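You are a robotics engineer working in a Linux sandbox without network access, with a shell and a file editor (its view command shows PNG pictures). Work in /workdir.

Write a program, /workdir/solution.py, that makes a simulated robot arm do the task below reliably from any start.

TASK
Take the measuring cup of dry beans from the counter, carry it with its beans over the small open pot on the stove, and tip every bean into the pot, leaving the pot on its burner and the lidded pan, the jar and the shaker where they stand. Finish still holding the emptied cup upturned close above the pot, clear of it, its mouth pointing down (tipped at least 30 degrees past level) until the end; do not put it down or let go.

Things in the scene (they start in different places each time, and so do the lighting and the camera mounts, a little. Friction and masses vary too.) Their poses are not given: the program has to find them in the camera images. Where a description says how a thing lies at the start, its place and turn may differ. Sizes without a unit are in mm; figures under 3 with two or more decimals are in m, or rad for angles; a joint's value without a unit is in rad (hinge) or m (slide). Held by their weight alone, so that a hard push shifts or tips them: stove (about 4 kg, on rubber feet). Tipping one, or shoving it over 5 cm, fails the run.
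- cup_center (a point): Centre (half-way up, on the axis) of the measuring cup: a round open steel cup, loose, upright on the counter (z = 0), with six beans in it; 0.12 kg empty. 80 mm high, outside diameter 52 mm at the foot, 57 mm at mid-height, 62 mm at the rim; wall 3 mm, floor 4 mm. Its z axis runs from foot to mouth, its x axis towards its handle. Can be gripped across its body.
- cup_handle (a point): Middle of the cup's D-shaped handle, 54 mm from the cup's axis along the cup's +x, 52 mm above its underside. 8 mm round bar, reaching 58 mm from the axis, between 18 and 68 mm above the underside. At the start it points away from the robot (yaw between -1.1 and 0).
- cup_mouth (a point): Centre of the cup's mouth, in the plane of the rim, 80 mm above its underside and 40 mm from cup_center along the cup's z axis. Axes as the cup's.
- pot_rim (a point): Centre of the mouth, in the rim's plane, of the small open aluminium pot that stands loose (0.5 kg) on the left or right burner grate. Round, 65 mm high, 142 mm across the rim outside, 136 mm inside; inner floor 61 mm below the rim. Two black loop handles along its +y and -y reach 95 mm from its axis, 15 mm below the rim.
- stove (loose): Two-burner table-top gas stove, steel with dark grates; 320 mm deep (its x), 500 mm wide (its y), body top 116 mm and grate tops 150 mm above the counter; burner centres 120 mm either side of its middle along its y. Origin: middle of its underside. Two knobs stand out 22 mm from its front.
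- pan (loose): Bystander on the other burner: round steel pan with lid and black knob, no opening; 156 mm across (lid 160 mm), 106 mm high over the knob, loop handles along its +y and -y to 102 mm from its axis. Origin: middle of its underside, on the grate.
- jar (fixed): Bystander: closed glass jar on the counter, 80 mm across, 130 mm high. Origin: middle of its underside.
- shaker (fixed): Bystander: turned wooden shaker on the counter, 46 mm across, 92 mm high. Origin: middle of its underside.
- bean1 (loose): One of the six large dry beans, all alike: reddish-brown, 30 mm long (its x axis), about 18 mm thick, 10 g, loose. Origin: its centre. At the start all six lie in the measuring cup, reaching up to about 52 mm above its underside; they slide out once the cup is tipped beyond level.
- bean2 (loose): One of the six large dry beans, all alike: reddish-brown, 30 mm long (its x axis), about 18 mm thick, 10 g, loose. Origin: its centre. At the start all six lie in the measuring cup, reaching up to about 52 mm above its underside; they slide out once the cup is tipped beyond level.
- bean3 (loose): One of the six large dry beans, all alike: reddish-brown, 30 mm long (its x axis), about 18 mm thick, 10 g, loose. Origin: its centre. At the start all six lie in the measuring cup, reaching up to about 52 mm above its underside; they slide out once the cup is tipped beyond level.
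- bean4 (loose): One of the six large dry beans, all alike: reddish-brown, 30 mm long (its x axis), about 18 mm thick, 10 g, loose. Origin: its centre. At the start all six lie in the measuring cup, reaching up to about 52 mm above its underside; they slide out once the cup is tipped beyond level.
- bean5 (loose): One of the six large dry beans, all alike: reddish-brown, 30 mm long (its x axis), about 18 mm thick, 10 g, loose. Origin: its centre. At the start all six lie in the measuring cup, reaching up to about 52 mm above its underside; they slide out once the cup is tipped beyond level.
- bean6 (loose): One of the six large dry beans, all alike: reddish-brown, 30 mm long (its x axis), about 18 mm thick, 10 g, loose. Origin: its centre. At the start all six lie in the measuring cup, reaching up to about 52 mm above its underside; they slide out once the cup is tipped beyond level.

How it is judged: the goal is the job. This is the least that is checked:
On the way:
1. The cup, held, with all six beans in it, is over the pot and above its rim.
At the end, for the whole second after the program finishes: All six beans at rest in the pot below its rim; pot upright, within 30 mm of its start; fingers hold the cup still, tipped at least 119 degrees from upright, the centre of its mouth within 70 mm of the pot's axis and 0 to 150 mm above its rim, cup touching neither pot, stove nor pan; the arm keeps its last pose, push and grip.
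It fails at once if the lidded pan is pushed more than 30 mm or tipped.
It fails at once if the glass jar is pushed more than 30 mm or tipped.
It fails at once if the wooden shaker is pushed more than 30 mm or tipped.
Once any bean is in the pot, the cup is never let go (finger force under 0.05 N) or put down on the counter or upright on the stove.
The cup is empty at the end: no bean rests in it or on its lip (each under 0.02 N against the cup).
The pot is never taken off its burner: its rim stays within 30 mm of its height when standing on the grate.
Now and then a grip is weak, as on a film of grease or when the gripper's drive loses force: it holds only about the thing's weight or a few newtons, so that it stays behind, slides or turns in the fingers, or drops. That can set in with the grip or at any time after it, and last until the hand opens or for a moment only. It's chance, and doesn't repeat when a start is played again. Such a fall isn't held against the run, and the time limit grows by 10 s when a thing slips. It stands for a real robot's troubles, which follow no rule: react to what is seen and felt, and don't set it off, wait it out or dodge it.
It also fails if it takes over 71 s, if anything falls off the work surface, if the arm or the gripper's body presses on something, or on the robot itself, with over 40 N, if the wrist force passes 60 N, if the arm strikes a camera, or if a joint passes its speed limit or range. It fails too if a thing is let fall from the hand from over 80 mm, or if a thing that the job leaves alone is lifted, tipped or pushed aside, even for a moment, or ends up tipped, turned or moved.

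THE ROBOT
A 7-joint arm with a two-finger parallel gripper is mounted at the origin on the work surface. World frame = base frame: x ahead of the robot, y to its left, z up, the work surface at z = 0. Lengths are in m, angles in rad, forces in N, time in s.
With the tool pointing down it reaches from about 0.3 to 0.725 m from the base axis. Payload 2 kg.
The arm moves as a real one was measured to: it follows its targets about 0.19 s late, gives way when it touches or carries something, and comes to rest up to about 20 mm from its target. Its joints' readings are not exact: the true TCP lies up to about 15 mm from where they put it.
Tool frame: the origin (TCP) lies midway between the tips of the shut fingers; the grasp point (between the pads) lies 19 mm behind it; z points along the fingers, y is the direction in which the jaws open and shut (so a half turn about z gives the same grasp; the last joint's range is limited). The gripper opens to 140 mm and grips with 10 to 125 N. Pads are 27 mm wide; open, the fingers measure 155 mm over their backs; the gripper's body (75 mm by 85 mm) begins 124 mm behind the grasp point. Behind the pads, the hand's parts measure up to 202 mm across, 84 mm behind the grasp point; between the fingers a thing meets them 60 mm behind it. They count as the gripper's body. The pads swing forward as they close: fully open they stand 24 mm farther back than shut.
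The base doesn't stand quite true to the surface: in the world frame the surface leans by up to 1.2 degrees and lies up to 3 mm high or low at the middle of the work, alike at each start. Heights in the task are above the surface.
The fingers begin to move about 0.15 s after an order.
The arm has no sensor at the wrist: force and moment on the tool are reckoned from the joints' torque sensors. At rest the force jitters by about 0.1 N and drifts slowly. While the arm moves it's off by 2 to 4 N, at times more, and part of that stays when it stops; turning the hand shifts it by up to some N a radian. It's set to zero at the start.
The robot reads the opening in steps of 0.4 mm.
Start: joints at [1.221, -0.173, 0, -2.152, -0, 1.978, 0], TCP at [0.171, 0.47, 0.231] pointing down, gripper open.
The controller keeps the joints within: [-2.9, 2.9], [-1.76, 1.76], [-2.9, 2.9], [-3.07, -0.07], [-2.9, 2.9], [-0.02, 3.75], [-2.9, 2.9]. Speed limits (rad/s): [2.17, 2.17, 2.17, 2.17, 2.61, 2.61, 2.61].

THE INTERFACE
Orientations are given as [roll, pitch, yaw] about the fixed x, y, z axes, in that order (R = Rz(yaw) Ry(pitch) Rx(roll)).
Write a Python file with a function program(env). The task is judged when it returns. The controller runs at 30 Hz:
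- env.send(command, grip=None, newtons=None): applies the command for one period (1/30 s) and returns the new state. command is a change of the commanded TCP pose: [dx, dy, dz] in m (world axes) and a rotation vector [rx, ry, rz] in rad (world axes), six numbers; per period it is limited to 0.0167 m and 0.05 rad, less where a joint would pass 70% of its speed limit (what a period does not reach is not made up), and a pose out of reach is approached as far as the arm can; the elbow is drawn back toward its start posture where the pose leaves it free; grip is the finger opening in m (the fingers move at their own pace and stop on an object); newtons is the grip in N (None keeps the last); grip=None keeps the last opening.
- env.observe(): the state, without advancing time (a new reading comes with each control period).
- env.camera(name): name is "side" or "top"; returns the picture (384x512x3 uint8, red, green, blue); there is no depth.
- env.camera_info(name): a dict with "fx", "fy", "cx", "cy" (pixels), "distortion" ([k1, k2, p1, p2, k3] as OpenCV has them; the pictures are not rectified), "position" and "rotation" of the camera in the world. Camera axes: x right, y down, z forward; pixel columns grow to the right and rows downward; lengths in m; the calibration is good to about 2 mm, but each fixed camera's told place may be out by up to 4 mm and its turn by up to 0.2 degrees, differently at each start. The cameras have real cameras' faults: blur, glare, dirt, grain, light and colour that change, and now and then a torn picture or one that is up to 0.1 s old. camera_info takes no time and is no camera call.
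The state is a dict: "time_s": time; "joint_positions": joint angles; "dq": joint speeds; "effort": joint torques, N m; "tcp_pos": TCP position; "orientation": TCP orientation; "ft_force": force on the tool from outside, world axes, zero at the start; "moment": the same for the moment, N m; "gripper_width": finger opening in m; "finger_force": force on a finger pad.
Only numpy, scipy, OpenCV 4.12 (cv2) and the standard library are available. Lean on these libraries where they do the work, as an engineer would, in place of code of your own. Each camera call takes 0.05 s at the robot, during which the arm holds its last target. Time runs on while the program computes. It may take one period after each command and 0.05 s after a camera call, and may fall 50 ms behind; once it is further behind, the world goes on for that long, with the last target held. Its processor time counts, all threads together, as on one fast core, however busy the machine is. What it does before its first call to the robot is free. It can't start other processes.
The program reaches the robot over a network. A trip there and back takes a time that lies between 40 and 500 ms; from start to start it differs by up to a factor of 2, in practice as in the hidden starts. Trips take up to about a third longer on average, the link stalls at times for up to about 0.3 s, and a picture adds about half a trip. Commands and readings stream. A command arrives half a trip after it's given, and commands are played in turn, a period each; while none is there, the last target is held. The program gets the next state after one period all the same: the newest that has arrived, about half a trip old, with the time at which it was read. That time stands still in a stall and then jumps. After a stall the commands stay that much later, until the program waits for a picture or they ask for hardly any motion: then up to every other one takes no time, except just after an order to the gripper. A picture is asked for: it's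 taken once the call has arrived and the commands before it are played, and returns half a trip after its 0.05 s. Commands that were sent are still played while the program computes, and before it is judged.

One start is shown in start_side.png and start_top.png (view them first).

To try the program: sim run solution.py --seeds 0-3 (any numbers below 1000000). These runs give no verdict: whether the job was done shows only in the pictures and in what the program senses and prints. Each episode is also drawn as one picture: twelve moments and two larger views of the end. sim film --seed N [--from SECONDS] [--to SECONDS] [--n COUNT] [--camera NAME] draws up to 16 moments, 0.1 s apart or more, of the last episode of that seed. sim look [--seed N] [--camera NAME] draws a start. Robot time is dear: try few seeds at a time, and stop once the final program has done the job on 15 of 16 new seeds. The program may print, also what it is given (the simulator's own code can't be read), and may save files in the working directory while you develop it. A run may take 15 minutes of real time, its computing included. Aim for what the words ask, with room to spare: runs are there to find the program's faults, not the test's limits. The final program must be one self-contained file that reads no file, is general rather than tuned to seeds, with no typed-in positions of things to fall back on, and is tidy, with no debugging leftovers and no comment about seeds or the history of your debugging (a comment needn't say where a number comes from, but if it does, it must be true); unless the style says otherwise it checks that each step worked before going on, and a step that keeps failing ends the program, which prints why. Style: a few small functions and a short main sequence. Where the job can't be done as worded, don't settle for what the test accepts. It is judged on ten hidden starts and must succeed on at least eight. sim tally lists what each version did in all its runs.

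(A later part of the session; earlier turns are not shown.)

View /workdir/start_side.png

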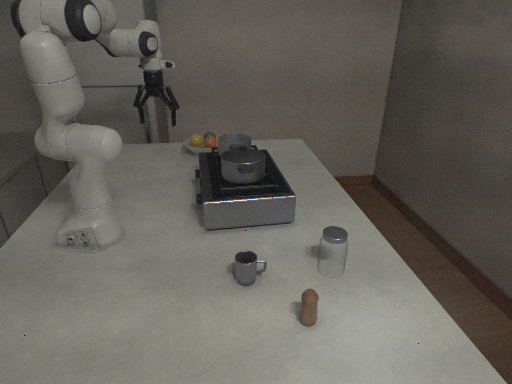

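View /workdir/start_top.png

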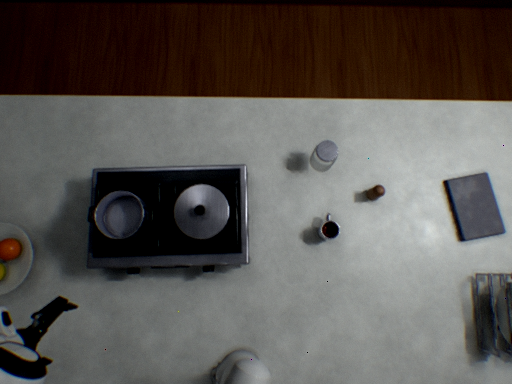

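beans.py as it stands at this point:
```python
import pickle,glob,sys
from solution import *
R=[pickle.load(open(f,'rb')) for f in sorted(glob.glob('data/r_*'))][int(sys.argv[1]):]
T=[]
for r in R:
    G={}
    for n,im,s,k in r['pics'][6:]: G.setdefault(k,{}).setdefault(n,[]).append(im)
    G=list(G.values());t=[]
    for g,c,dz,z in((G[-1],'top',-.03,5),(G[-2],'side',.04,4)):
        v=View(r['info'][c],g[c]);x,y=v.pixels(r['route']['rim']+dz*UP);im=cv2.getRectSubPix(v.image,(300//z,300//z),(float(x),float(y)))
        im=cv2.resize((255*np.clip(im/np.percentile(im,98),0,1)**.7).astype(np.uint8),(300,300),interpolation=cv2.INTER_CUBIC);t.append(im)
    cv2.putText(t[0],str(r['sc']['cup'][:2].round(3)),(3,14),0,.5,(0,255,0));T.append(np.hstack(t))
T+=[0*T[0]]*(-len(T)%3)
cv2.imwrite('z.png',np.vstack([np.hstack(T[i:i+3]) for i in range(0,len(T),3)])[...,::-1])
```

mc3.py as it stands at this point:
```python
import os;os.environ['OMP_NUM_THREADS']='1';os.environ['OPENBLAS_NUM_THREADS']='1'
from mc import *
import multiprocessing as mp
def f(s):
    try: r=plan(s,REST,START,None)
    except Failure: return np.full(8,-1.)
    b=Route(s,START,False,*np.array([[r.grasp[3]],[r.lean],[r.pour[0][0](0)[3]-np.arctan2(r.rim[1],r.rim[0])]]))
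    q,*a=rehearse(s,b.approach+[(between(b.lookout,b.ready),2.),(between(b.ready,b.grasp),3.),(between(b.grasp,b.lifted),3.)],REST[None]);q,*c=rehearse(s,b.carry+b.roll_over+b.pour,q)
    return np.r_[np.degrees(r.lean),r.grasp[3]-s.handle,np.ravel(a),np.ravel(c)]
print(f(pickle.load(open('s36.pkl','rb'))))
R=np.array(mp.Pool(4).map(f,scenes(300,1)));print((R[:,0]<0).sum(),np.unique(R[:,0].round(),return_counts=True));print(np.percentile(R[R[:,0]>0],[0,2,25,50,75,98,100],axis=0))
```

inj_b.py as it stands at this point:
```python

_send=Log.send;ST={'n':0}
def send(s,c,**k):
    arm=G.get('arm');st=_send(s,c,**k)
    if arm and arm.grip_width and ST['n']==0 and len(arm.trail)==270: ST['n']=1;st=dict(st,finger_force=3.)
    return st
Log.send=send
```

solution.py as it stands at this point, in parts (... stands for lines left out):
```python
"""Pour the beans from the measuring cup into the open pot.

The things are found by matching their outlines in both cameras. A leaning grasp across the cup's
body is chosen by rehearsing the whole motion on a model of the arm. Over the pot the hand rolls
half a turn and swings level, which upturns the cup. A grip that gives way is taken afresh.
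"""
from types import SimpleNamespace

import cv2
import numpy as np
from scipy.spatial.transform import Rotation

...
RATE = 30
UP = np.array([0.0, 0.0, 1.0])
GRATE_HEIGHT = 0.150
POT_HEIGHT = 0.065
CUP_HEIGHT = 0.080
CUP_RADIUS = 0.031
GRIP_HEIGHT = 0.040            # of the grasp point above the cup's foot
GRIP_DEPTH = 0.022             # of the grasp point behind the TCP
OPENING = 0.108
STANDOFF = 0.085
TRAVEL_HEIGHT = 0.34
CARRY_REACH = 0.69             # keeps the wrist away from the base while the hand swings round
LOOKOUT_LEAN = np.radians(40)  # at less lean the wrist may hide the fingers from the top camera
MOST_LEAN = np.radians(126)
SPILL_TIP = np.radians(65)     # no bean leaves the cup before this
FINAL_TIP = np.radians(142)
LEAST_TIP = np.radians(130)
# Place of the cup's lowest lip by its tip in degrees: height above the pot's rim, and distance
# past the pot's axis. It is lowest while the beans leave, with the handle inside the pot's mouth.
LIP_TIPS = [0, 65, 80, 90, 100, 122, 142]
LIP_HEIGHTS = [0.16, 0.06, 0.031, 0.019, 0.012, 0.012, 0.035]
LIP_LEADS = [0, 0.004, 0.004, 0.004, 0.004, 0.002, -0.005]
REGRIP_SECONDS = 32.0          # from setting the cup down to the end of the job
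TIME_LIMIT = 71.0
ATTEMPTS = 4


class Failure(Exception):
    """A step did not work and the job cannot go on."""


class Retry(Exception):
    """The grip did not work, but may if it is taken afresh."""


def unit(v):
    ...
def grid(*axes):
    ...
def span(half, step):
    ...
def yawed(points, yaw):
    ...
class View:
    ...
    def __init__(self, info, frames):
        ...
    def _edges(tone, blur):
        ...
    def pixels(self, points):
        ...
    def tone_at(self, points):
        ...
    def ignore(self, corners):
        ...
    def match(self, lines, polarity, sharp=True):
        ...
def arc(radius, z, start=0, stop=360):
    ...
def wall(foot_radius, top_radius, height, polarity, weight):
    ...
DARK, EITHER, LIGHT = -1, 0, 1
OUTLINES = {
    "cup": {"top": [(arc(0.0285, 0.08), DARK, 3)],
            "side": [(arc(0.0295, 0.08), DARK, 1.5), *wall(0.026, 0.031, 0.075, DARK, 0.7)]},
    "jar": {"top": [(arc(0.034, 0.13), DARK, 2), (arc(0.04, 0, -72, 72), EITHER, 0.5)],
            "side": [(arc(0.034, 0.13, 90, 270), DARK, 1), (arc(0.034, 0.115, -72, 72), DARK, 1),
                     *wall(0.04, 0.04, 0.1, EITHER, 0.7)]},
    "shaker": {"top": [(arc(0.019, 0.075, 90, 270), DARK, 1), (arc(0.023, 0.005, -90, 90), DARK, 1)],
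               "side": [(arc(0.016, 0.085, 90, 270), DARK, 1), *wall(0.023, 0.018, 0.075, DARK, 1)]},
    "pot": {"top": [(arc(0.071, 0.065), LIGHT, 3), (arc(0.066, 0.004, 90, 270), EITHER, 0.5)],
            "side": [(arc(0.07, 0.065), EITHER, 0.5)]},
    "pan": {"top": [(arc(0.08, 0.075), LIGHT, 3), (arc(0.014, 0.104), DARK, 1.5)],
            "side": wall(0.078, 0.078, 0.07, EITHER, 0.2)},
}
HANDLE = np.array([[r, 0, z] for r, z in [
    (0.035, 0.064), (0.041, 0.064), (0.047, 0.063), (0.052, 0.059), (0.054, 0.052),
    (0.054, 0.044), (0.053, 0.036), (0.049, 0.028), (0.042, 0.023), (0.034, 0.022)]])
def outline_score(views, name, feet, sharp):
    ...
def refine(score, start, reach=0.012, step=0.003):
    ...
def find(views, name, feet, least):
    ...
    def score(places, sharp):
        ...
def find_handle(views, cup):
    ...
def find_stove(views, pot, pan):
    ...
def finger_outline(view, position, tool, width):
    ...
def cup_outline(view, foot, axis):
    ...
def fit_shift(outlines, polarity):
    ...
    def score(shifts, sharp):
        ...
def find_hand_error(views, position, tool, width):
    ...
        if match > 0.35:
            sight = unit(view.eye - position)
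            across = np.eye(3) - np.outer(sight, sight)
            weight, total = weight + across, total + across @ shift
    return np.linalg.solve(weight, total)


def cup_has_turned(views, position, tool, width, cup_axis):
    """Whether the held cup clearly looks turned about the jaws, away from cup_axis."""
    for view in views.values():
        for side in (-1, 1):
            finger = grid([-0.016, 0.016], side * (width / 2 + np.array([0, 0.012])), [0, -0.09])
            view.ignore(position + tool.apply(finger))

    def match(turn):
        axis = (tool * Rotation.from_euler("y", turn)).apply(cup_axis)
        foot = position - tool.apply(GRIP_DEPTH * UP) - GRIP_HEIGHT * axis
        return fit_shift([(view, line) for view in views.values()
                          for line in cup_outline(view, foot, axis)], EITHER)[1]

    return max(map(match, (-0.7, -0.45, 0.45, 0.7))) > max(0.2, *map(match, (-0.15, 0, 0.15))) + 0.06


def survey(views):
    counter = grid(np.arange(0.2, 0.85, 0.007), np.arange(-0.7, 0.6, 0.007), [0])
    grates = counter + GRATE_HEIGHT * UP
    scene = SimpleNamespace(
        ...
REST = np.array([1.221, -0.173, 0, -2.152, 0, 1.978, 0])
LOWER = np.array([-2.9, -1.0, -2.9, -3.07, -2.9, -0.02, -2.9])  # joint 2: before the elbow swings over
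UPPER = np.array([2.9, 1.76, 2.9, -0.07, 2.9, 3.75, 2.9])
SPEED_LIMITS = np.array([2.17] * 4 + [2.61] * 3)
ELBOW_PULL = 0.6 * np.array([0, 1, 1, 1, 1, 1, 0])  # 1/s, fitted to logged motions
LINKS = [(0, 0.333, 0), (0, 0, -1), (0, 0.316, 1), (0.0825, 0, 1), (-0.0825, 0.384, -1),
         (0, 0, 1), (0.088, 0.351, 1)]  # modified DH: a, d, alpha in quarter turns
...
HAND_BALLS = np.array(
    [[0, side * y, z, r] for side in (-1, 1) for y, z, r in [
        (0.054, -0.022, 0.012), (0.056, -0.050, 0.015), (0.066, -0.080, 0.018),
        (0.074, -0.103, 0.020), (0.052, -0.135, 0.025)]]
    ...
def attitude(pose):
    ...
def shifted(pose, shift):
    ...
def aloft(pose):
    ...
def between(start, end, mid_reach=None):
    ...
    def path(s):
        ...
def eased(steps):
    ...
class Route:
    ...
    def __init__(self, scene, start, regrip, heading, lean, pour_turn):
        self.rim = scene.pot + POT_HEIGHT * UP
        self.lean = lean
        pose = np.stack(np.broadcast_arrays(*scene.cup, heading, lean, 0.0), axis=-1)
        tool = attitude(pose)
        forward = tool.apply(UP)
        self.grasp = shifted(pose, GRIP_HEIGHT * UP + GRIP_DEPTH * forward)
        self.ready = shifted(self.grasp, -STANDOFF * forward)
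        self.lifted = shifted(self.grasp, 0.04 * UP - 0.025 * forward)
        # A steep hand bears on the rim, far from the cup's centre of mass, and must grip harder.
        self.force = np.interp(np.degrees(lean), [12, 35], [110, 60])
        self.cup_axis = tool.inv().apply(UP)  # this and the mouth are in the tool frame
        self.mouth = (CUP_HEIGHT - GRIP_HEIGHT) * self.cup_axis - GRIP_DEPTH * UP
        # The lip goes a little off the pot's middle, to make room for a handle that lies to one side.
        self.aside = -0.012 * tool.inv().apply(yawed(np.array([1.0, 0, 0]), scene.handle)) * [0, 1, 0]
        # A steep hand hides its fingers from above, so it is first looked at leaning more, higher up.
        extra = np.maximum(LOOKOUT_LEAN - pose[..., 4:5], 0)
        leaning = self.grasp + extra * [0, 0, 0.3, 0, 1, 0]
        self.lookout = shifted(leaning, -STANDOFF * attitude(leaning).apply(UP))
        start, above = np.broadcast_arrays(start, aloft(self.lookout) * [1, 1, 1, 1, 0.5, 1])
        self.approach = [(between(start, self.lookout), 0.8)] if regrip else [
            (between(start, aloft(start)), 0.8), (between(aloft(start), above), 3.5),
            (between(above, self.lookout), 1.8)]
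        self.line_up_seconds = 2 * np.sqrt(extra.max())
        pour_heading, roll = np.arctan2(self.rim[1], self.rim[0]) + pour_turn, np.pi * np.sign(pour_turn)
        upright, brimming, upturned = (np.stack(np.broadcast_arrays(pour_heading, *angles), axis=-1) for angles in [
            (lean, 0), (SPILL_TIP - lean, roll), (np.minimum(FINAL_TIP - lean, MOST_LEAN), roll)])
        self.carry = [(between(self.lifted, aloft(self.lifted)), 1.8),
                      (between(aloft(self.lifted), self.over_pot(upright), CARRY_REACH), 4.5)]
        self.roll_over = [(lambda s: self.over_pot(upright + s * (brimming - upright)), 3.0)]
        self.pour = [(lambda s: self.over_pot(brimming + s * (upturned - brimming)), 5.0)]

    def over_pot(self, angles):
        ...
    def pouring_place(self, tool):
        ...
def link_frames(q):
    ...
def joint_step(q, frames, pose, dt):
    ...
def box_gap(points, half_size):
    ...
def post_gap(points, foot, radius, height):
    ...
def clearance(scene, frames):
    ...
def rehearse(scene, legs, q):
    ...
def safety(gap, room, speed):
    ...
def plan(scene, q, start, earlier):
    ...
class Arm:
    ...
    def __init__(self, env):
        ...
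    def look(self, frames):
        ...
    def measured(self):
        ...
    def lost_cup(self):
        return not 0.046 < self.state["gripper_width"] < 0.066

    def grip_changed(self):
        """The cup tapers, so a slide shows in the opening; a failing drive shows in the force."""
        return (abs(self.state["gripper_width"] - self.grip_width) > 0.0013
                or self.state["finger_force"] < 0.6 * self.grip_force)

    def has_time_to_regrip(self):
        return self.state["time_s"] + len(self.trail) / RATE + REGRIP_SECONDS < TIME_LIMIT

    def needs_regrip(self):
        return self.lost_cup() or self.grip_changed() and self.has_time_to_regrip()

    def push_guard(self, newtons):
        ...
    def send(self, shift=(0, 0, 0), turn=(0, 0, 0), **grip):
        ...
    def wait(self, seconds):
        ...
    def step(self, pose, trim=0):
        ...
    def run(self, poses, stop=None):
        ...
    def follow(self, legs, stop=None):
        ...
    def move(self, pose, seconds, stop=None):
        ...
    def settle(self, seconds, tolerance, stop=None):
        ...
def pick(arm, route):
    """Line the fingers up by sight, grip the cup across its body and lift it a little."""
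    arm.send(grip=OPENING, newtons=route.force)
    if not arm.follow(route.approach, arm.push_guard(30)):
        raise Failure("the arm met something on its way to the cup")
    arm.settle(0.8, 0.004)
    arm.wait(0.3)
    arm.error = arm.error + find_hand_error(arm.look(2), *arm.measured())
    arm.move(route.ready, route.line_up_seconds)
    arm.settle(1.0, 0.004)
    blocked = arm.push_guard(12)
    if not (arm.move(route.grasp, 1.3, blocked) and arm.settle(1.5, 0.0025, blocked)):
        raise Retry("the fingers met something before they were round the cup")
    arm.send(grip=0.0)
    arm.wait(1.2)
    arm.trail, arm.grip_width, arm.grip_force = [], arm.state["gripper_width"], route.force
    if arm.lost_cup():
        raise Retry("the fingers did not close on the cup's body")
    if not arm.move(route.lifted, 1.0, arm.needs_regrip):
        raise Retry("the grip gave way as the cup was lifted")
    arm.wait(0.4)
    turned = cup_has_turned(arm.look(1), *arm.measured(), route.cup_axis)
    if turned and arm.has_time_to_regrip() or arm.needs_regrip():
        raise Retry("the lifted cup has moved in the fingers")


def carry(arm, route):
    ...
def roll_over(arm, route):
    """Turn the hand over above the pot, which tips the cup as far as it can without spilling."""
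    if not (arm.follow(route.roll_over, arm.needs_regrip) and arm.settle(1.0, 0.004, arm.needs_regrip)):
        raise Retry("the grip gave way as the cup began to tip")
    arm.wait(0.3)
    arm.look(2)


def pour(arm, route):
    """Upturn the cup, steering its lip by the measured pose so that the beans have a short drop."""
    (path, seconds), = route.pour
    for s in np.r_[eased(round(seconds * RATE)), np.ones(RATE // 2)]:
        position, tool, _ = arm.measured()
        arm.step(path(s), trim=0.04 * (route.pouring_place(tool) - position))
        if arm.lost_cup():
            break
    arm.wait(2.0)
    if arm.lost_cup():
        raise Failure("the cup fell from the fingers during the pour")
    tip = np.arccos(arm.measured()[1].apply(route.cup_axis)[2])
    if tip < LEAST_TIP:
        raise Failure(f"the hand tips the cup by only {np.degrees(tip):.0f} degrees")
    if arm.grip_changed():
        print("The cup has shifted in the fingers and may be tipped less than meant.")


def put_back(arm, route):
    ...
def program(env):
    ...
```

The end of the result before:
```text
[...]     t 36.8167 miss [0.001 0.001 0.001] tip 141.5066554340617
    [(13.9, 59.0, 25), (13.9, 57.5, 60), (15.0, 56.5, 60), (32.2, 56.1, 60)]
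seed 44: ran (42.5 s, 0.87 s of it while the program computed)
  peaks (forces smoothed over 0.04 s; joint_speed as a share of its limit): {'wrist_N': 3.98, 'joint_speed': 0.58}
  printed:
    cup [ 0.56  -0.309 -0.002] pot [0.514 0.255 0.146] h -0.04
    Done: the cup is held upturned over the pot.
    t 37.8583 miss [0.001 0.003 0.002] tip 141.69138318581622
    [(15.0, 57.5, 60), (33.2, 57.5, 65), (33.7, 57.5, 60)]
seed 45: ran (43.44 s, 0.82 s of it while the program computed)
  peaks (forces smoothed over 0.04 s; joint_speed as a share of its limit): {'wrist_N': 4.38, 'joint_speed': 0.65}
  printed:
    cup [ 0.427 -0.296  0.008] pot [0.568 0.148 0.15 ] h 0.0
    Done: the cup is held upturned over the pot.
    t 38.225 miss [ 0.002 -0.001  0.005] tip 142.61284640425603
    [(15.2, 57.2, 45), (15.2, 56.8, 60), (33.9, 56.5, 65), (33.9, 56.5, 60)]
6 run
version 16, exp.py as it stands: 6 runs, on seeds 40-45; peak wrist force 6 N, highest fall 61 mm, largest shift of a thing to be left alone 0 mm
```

```bash
cd /workdir; python3 beans.py 0; cp z.png z2.png; cat > t15.py <<'E'
import pickle,glob,sys
from solution import *
np.set_printoptions(linewidth=220,precision=0,suppress=True)
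T=[]
for f in sorted(glob.glob('data/r_*')):
    r=pickle.load(open(f,'rb'));G={}
    for n,im,s,k in r['pics']: G.setdefault(k,{}).setdefault(n,[]).append((im,s))
    G=list(G.values());t=[];ro=r['route'];print(r['sc']['cup']*1e3,'pot',r['sc']['pot']*1e3,'err',r['error']*1e3)
    for g in(G[-3],G[-2]):
        v=View(r['info']['side'],[a for a,b in g['side']]);s=g['side'][-1][1]
        tool=Rotation.from_euler('xyz',s['orientation']);p=s['tcp_pos']+r['error'];ax=tool.apply(ro['cup_axis']);foot=p-tool.apply(GRIP_DEPTH*UP)-GRIP_HEIGHT*ax
        C,F=cup_outline(v,foot,ax),finger_outline(v,p,tool,s['gripper_width'])
        a=fit_shift([(v,l) for l in C],EITHER);b=fit_shift([(v,l) for l in F],DARK);print('   cup',a[0]*1e3,round(a[1],2),'fing',b[0]*1e3,round(b[1],2))
        c=v.pixels(ro['rim']+.04*UP);im=cv2.getRectSubPix(v.image,(71,71),(float(c[0]),float(c[1])));im=cv2.resize((255*np.clip(im/np.percentile(im,98),0,1)**.8).astype(np.uint8),(426,426),interpolation=cv2.INTER_CUBIC)
        for L,col in((C,(0,255,0)),(F,(255,255,0)),([arc(.071,0)+ro['rim']],(255,0,0))):
            for u in (v.pixels(np.vstack(L))-c+35.5)*6: cv2.circle(im,(int(u[0]),int(u[1])),1,col,-1)
        t.append(im)
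    T.append(np.hstack(t))
    st=[l[2] for l in r['log']];tl=Rotation.from_euler('xyz',[s['orientation'] for s in st]);P=np.array([s['tcp_pos'] for s in st])+r['error'];ax=tl.apply(ro['cup_axis']);tip=np.degrees(np.arccos(ax[:,2].clip(-1,1)))
    lip=P+tl.apply(ro['mouth'])-ro['rim'];z=lip[:,2]-.031*np.sin(np.radians(tip));k=list(map(int,[p[3] for p in r['pics']]));k0=sorted(set(k))[-3]
    print('   lip',np.array([z[k0:][np.argmax(tip[k0:]>a)] for a in(70,80,90,100,110,120)])*1e3)
cv2.imwrite('z.png',np.vstack([np.hstack(T[i:i+2]) for i in range(0,len(T),2)])[...,::-1])
E
python3 t15.py
```

View /workdir/z.png

View /workdir/z2.png

```text
[ 364. -428.   -3.] pot [554. 276. 144.] err [ 0.  3. -4.]
   cup [ -3.  -1. -10.] 0.37 fing [-12.   0. -24.] 0.09
   cup [  5.  -2. -10.] 0.53 fing [-19.  -7. -15.] 0.27
   lip [48. 29. 16. 14. 18. 15.]
[ 353. -349.   -3.] pot [537. 120. 146.] err [-2.  4. -4.]
   cup [6. 1. 4.] 0.5 fing [2. 4. 3.] 0.41
   cup [13.  0. -3.] 0.24 fing [ 4.  2. -5.] 0.63
   lip [44. 29. 16. 14. 16. 15.]
[ 542. -261.    5.] pot [624. 299. 154.] err [0. 2. 1.]
   cup [-4. -4. -1.] 0.41 fing [-20.   8.  -8.] -0.08
   cup [-1. -4. -7.] 0.47 fing [  3. -10. -23.] -0.04
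   lip [40. 30. 19. 11. 17. 17.]
[ 453. -361.    0.] pot [645. 102. 154.] err [-2.  5. -2.]
   cup [ 4.  0. -4.] 0.47 fing [  3. -12.   9.] 0.08
   cup [2. 2. 0.] 0.14 fing [ 8. -4. -1.] -0.08
   lip [43. 30. 20. 14. 14. 13.]
[ 560. -309.   -2.] pot [514. 255. 146.] err [-0.  5. -8.]
   cup [-3.  0. -4.] 0.38 fing [-22.  -3. -12.] -0.04
   cup [-2. -3. -8.] 0.51 fing [-23.   4. -15.] 0.42
   lip [44. 28. 16. 15. 16. 15.]
[ 427. -296.    8.] pot [568. 148. 150.] err [-1. -0.  3.]
   cup [-6.  4.  1.] 0.42 fing [ -9. -15. -24.] 0.21
   cup [-9. 12. 20.] 0.08 fing [-9.  4. 18.] -0.01
   lip [51. 30. 17. 10. 12. 12.]
```

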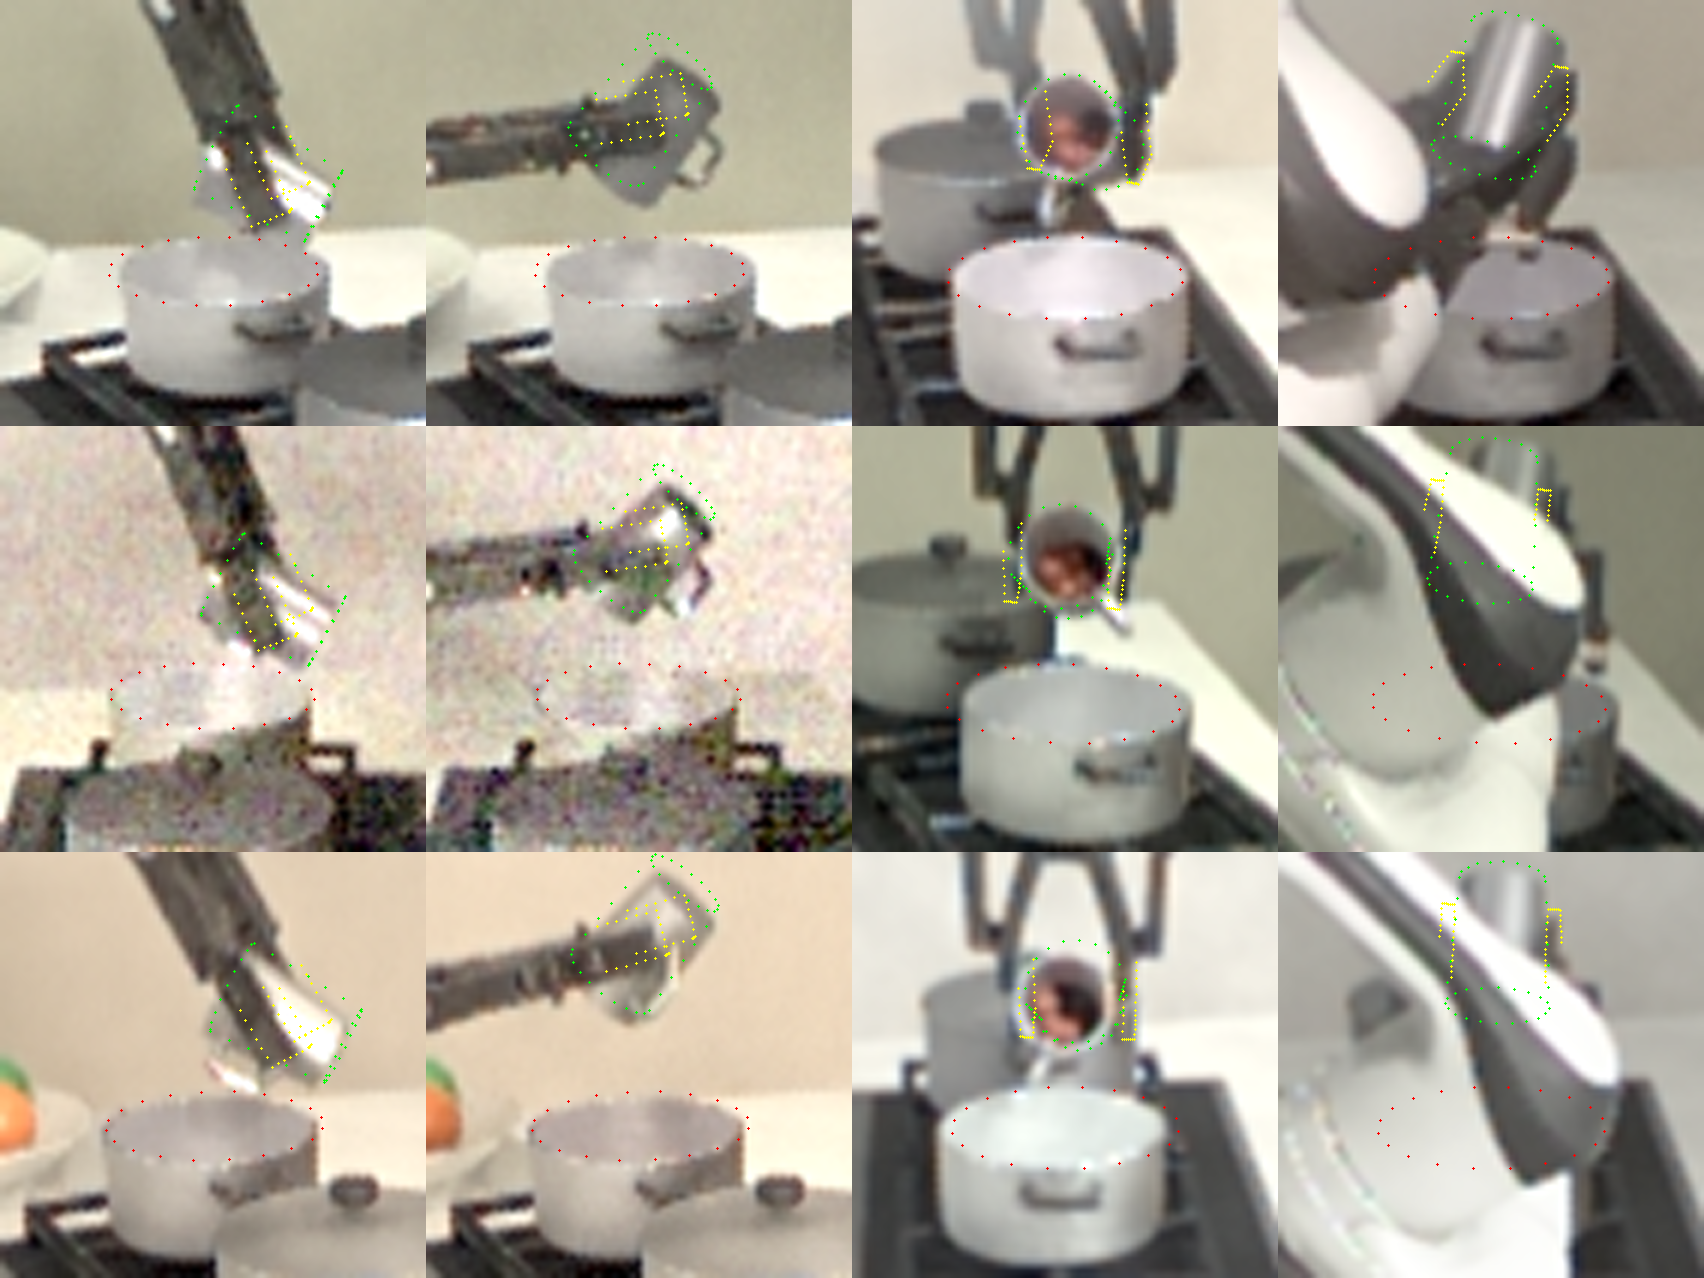

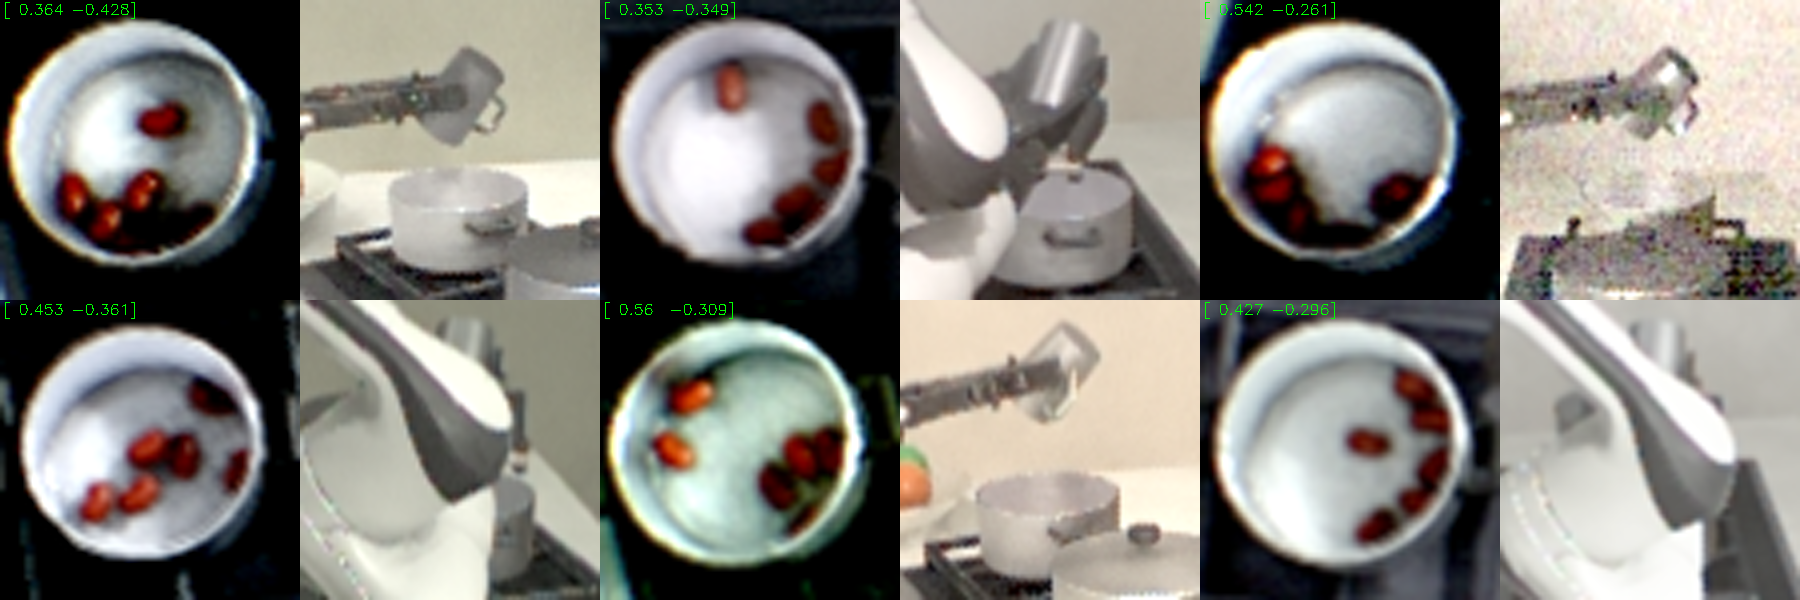

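```bash
cd /workdir; python3 - <<'E'
import cv2,glob,numpy as np,pickle
from solution import *
T=[]
for s,cx in((41,.353),(42,.542)):
    im=cv2.imread(sorted(glob.glob(f'pics/film_*_{s}.png'))[-1])[675:,:600]
    r=[r for r in (pickle.load(open(f,'rb')) for f in glob.glob('data/r_*')) if abs(r['sc']['cup'][0]-cx)<.002][0]
    v=View(r['info']['top'],[r['pics'][0][1]]);x,y=v.pixels(r['route']['rim']-.03*UP)*600/512
    a=cv2.resize(cv2.getRectSubPix(im,(70,70),(float(x),float(y))),(560,560),interpolation=cv2.INTER_LANCZOS4)
    T.append(np.hstack([np.clip(a*1.5,0,255).astype(np.uint8),cv2.resize(im[40:390,50:500],(720,560))]))
cv2.imwrite('z.png',np.vstack(T))
E
```

View /workdir/z.png

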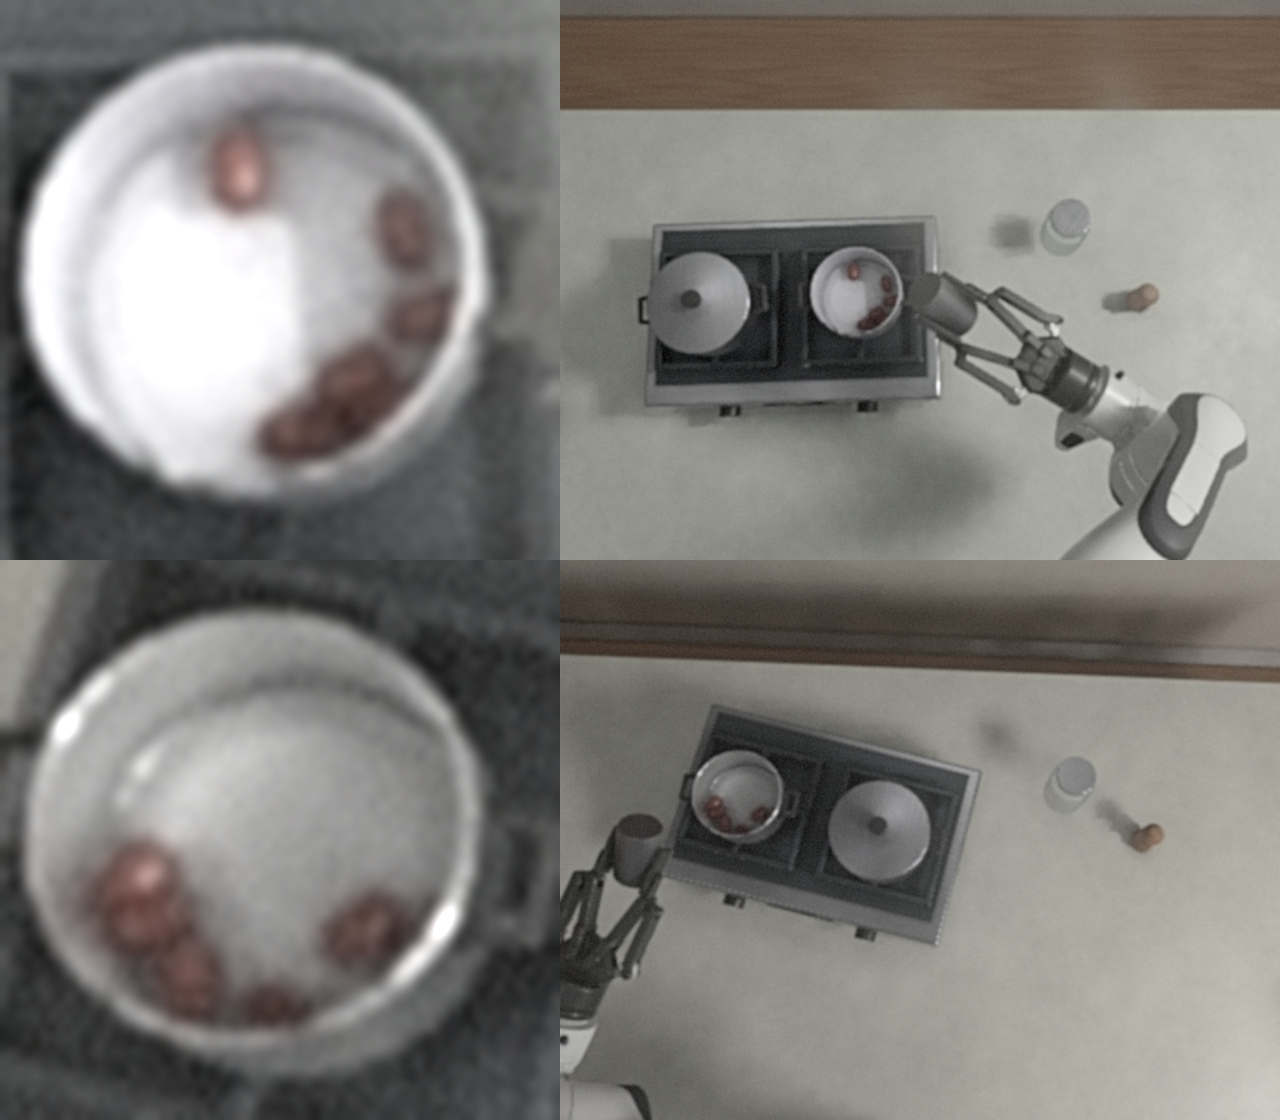

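```bash
cd /workdir; python3 - <<'E'
s=open('solution.py').read()
def rep(a,b,n=1):
    global s
    assert a in s,a
    s=s.replace(a,b,n)
def cut(a,b,new):
    global s
    i=s.index(a);j=s.index(b,i) if b else len(s);s=s[:i]+new+s[j:]
rep("[0.16, 0.06, 0.031, 0.019, 0.012, 0.012, 0.035]","[0.16, 0.062, 0.035, 0.023, 0.017, 0.017, 0.035]")
rep("(brimming - upright)), 3.0)","(brimming - upright)), 3.6)")
rep('''        upright, brimming, upturned = (np.stack(np.broadcast_arrays(pour_heading, *angles), axis=-1) for angles in [
            (lean, 0), (SPILL_TIP - lean, roll), (np.minimum(FINAL_TIP - lean, MOST_LEAN), roll)])
''','''        upright, brimming, upturned = (
            np.stack(np.broadcast_arrays(pour_heading, *angles), axis=-1) for angles in
            [(lean, 0), (SPILL_TIP - lean, roll), (np.minimum(FINAL_TIP - lean, MOST_LEAN), roll)])
''')
rep("REGRIP_SECONDS = 32.0 ","REGRIP_SECONDS = 36.0 ")
rep("TIME_LIMIT = 71.0\n","TIME_LIMIT = 71.0\nSLIP_ALLOWANCE = 10.0          # added to the time limit by a slip\n")
cut("REGRIP_SECONDS =","\n\nclass Failure",s[s.index("REGRIP_SECONDS ="):s.index("\n\nclass Failure")])
blk=s[s.index("# Place of the cup's lowest lip"):s.index("REGRIP_SECONDS =")];s=s.replace(blk,"");rep("ATTEMPTS = 4\n","ATTEMPTS = 4\n"+blk)
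rep("> 0.0013","> 0.002")
rep("def has_time_to_regrip(self):","def has_time_to_regrip(self, allowance=0):");rep("REGRIP_SECONDS < TIME_LIMIT","REGRIP_SECONDS < TIME_LIMIT + allowance")
rep("self.grip_changed() and self.has_time_to_regrip()","self.grip_changed() and self.has_time_to_regrip(SLIP_ALLOWANCE)")
rep('''def cup_has_turned''','''def fit_held_cup(views, position, tool, cup_axis):
    axis = tool.apply(cup_axis)
    foot = position - tool.apply(GRIP_DEPTH * UP) - GRIP_HEIGHT * axis
    return fit_shift([(view, line) for view in views for line in cup_outline(view, foot, axis)], EITHER)


def cup_has_turned''')
cut("        axis = (tool * Rotation.from_euler(\"y\", turn))","\n    return max(map(match",'''        return fit_held_cup(views.values(), position, tool * Rotation.from_euler("y", turn), cup_axis)[1]
''')
rep('''    """Turn the hand over above the pot, which tips the cup as far as it can without spilling."""''','''    """Turn the hand over above the pot, short of spilling, and check the cup's height by sight."""''')
rep('''    arm.wait(0.3)
    arm.look(2)
''','''    arm.wait(0.3)
    side = arm.look(1)["side"]
    shift, match = fit_held_cup([side], *arm.measured()[:2], route.cup_axis)
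    if match > 0.3:
        arm.error = arm.error + np.clip(shift[2], -0.012, 0.012) * UP
''')
rep("    arm.wait(2.0)\n","    arm.wait(1.5)\n")
rep('''Over the pot the hand rolls
half a turn and swings level, which upturns the cup. A grip that gives way is taken afresh.''','''Over the pot the hand rolls
half a turn and then swings level, which upturns the cup with its lip just above the pot's rim.
A grip that gives way before the pour is taken afresh.''')
open('solution.py','w').write(s)
E
awk 'length>112' solution.py; python3 mc3.py; mv data/r_* old; cat solution.py exp_tail.py > exp.py; cat exp.py inj_b.py | sed 's/len(arm.trail)==270/len(arm.trail)==250/' > expb.py; (sim run expb.py --seeds 46; sim run exp.py --seeds 36) | grep -v drawn; sim tally | tail -2;  python3 beans.py 0; cp z.png z2.png; python3 t15.py
```

View /workdir/z.png

View /workdir/z2.png

```text
[12.     0.     0.034  0.551  0.262  0.02   0.637  0.393]
0 (array([12., 20., 28., 35., 40., 45., 50.]), array([  5,   4,  12,  29, 224,  21,   5]))
[[12.    -0.9    0.016  0.041  0.225  0.014  0.218  0.391]
 [20.    -0.9    0.026  0.158  0.253  0.026  0.226  0.448]
 [40.    -0.5    0.044  0.339  0.348  0.037  0.397  0.561]
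 [40.    -0.1    0.08   0.367  0.433  0.039  0.45   0.576]
 [40.     0.5    0.094  0.516  0.479  0.043  0.563  0.596]
 [45.     0.9    0.13   0.77   0.548  0.043  0.791  0.7  ]
 [50.     0.9    0.14   0.799  0.575  0.043  0.98   0.712]]
seed 46: ran (69.69 s, 1.27 s of it while the program computed)
  peaks (forces smoothed over 0.04 s; joint_speed as a share of its limit): {'wrist_N': 4.69, 'joint_speed': 0.57}
  printed:
    cup [ 0.423 -0.364  0.003] pot [0.554 0.361 0.159] h -0.96
    Gripping afresh: the grip gave way as the cup began to tip.
    cup [ 0.424 -0.364  0.003] pot [0.554 0.361 0.159] h -0.96
    Done: the cup is held upturned over the pot.
    t 65.15 miss [0.    0.    0.003] tip 141.48743160937724
    [(13.3, 57.2, 45), (13.3, 56.8, 60), (43.5, 58.6, 10), (43.5, 56.8, 60), (61.0, 56.5, 60)]
1 run
seed 36: ran (42.71 s, 1.06 s of it while the program computed)
  peaks (forces smoothed over 0.04 s; joint_speed as a share of its limit): {'wrist_N': 4.68, 'joint_speed': 0.41}
  printed:
    cup [ 0.598 -0.24   0.005] pot [0.551 0.178 0.156] h -0.8
    Done: the cup is held upturned over the pot.
    t 37.5583 miss [-0.002  0.006  0.006] tip 139.146629220839
    [(15.6, 62.8, 0), (15.6, 59.7, 110), (33.8, 59.7, 115), (34.0, 59.7, 120), (34.0, 59.7, 125), (34.6, 59.3, 125), (34.6, 59.3, 130), (34.8, 59.3, 125)]
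1 run
version 18, exp.py: 1 runs, on seeds 36; peak wrist force 5 N, highest fall 100 mm, largest shift of a thing to be left alone 0 mm
The program as it stands hasn't run.
[ 424. -364.    3.] pot [554. 361. 159.] err [ 0.  7. -7.]
   cup [-5.  0.  0.] 0.4 fing [-8.  2. 13.] 0.1
   cup [-1. -4. -5.] 0.41 fing [-2. -3. -1.] 0.12
   lip [50. 33. 22. 18. 17. 18.]
[ 598. -240.    5.] pot [551. 178. 156.] err [-1.  3. -5.]
   cup [ 3. 12. -4.] 0.37 fing [-4. -1.  5.] 0.25
   cup [ 6. -6. -4.] 0.44 fing [-22.   0. -14.] 0.45
   lip [52. 37. 24. 19. 37. 59.]
```

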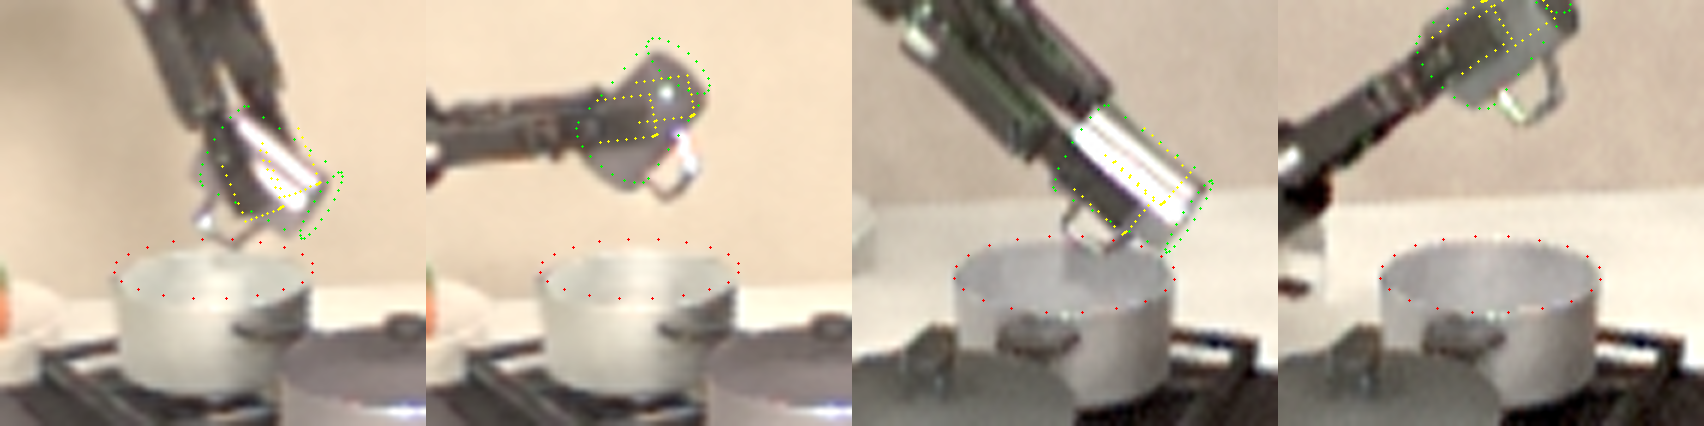

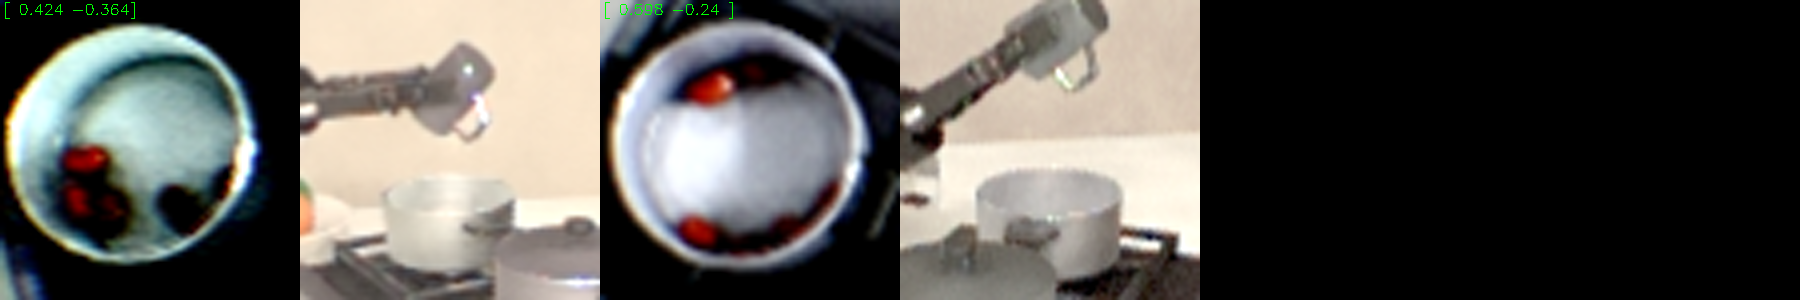

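```bash
cd /workdir; sim tally | tail -3 | head -1; cat > t16.py <<'E'
import pickle,glob,sys
from solution import *
np.set_printoptions(linewidth=220,precision=0,suppress=True)
T=[]
for f in sorted(glob.glob('old/r_*'))[-6:]+sorted(glob.glob('data/r_*')):
    r=pickle.load(open(f,'rb'));G={}
    for n,im,s,k in r['pics']: G.setdefault(k,{}).setdefault(n,[]).append(im)
    g=list(G.values())[-3];v=View(r['info']['side'],g['side'][:1]);rim=r['route']['rim']
    a=fit_shift([(v,rim+arc(.07,0))],EITHER);print(rim*1e3,a[0]*1e3,round(a[1],2))
    c=v.pixels(rim);im=cv2.resize(cv2.getRectSubPix(v.image,(61,41),(float(c[0]),float(c[1]))),(427,287),interpolation=cv2.INTER_CUBIC);im=(255*np.clip(im/np.percentile(im,98),0,1)).astype(np.uint8)
    for u in (v.pixels(rim+a[0]+arc(.07,0))-c+[30.5,20.5])*7: cv2.circle(im,(int(u[0]),int(u[1])),2,(255,0,0),-1)
    T.append(im)
cv2.imwrite('z.png',np.vstack([np.hstack(T[:4]),np.hstack(T[4:])])[...,::-1])
E
python3 t16.py
```

View /workdir/z.png

```text
version 17, expb.py: 1 runs, on seeds 46; peak wrist force 5 N, highest fall 69 mm, largest shift of a thing to be left alone 0 mm
[554. 276. 209.] [ 9. -3.  1.] 0.47
[537. 120. 211.] [ 3.  4. -2.] 0.79
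[624. 299. 219.] [ 4.  0. -2.] 0.34
[645. 102. 219.] [10. -4. -1.] 0.65
[514. 255. 211.] [-8.  2. -5.] 0.52
[568. 148. 215.] [-8. -1. -1.] 0.78
[554. 361. 224.] [-9. -1. -8.] 0.38
[551. 178. 221.] [-3.  0. -2.] 0.58
```

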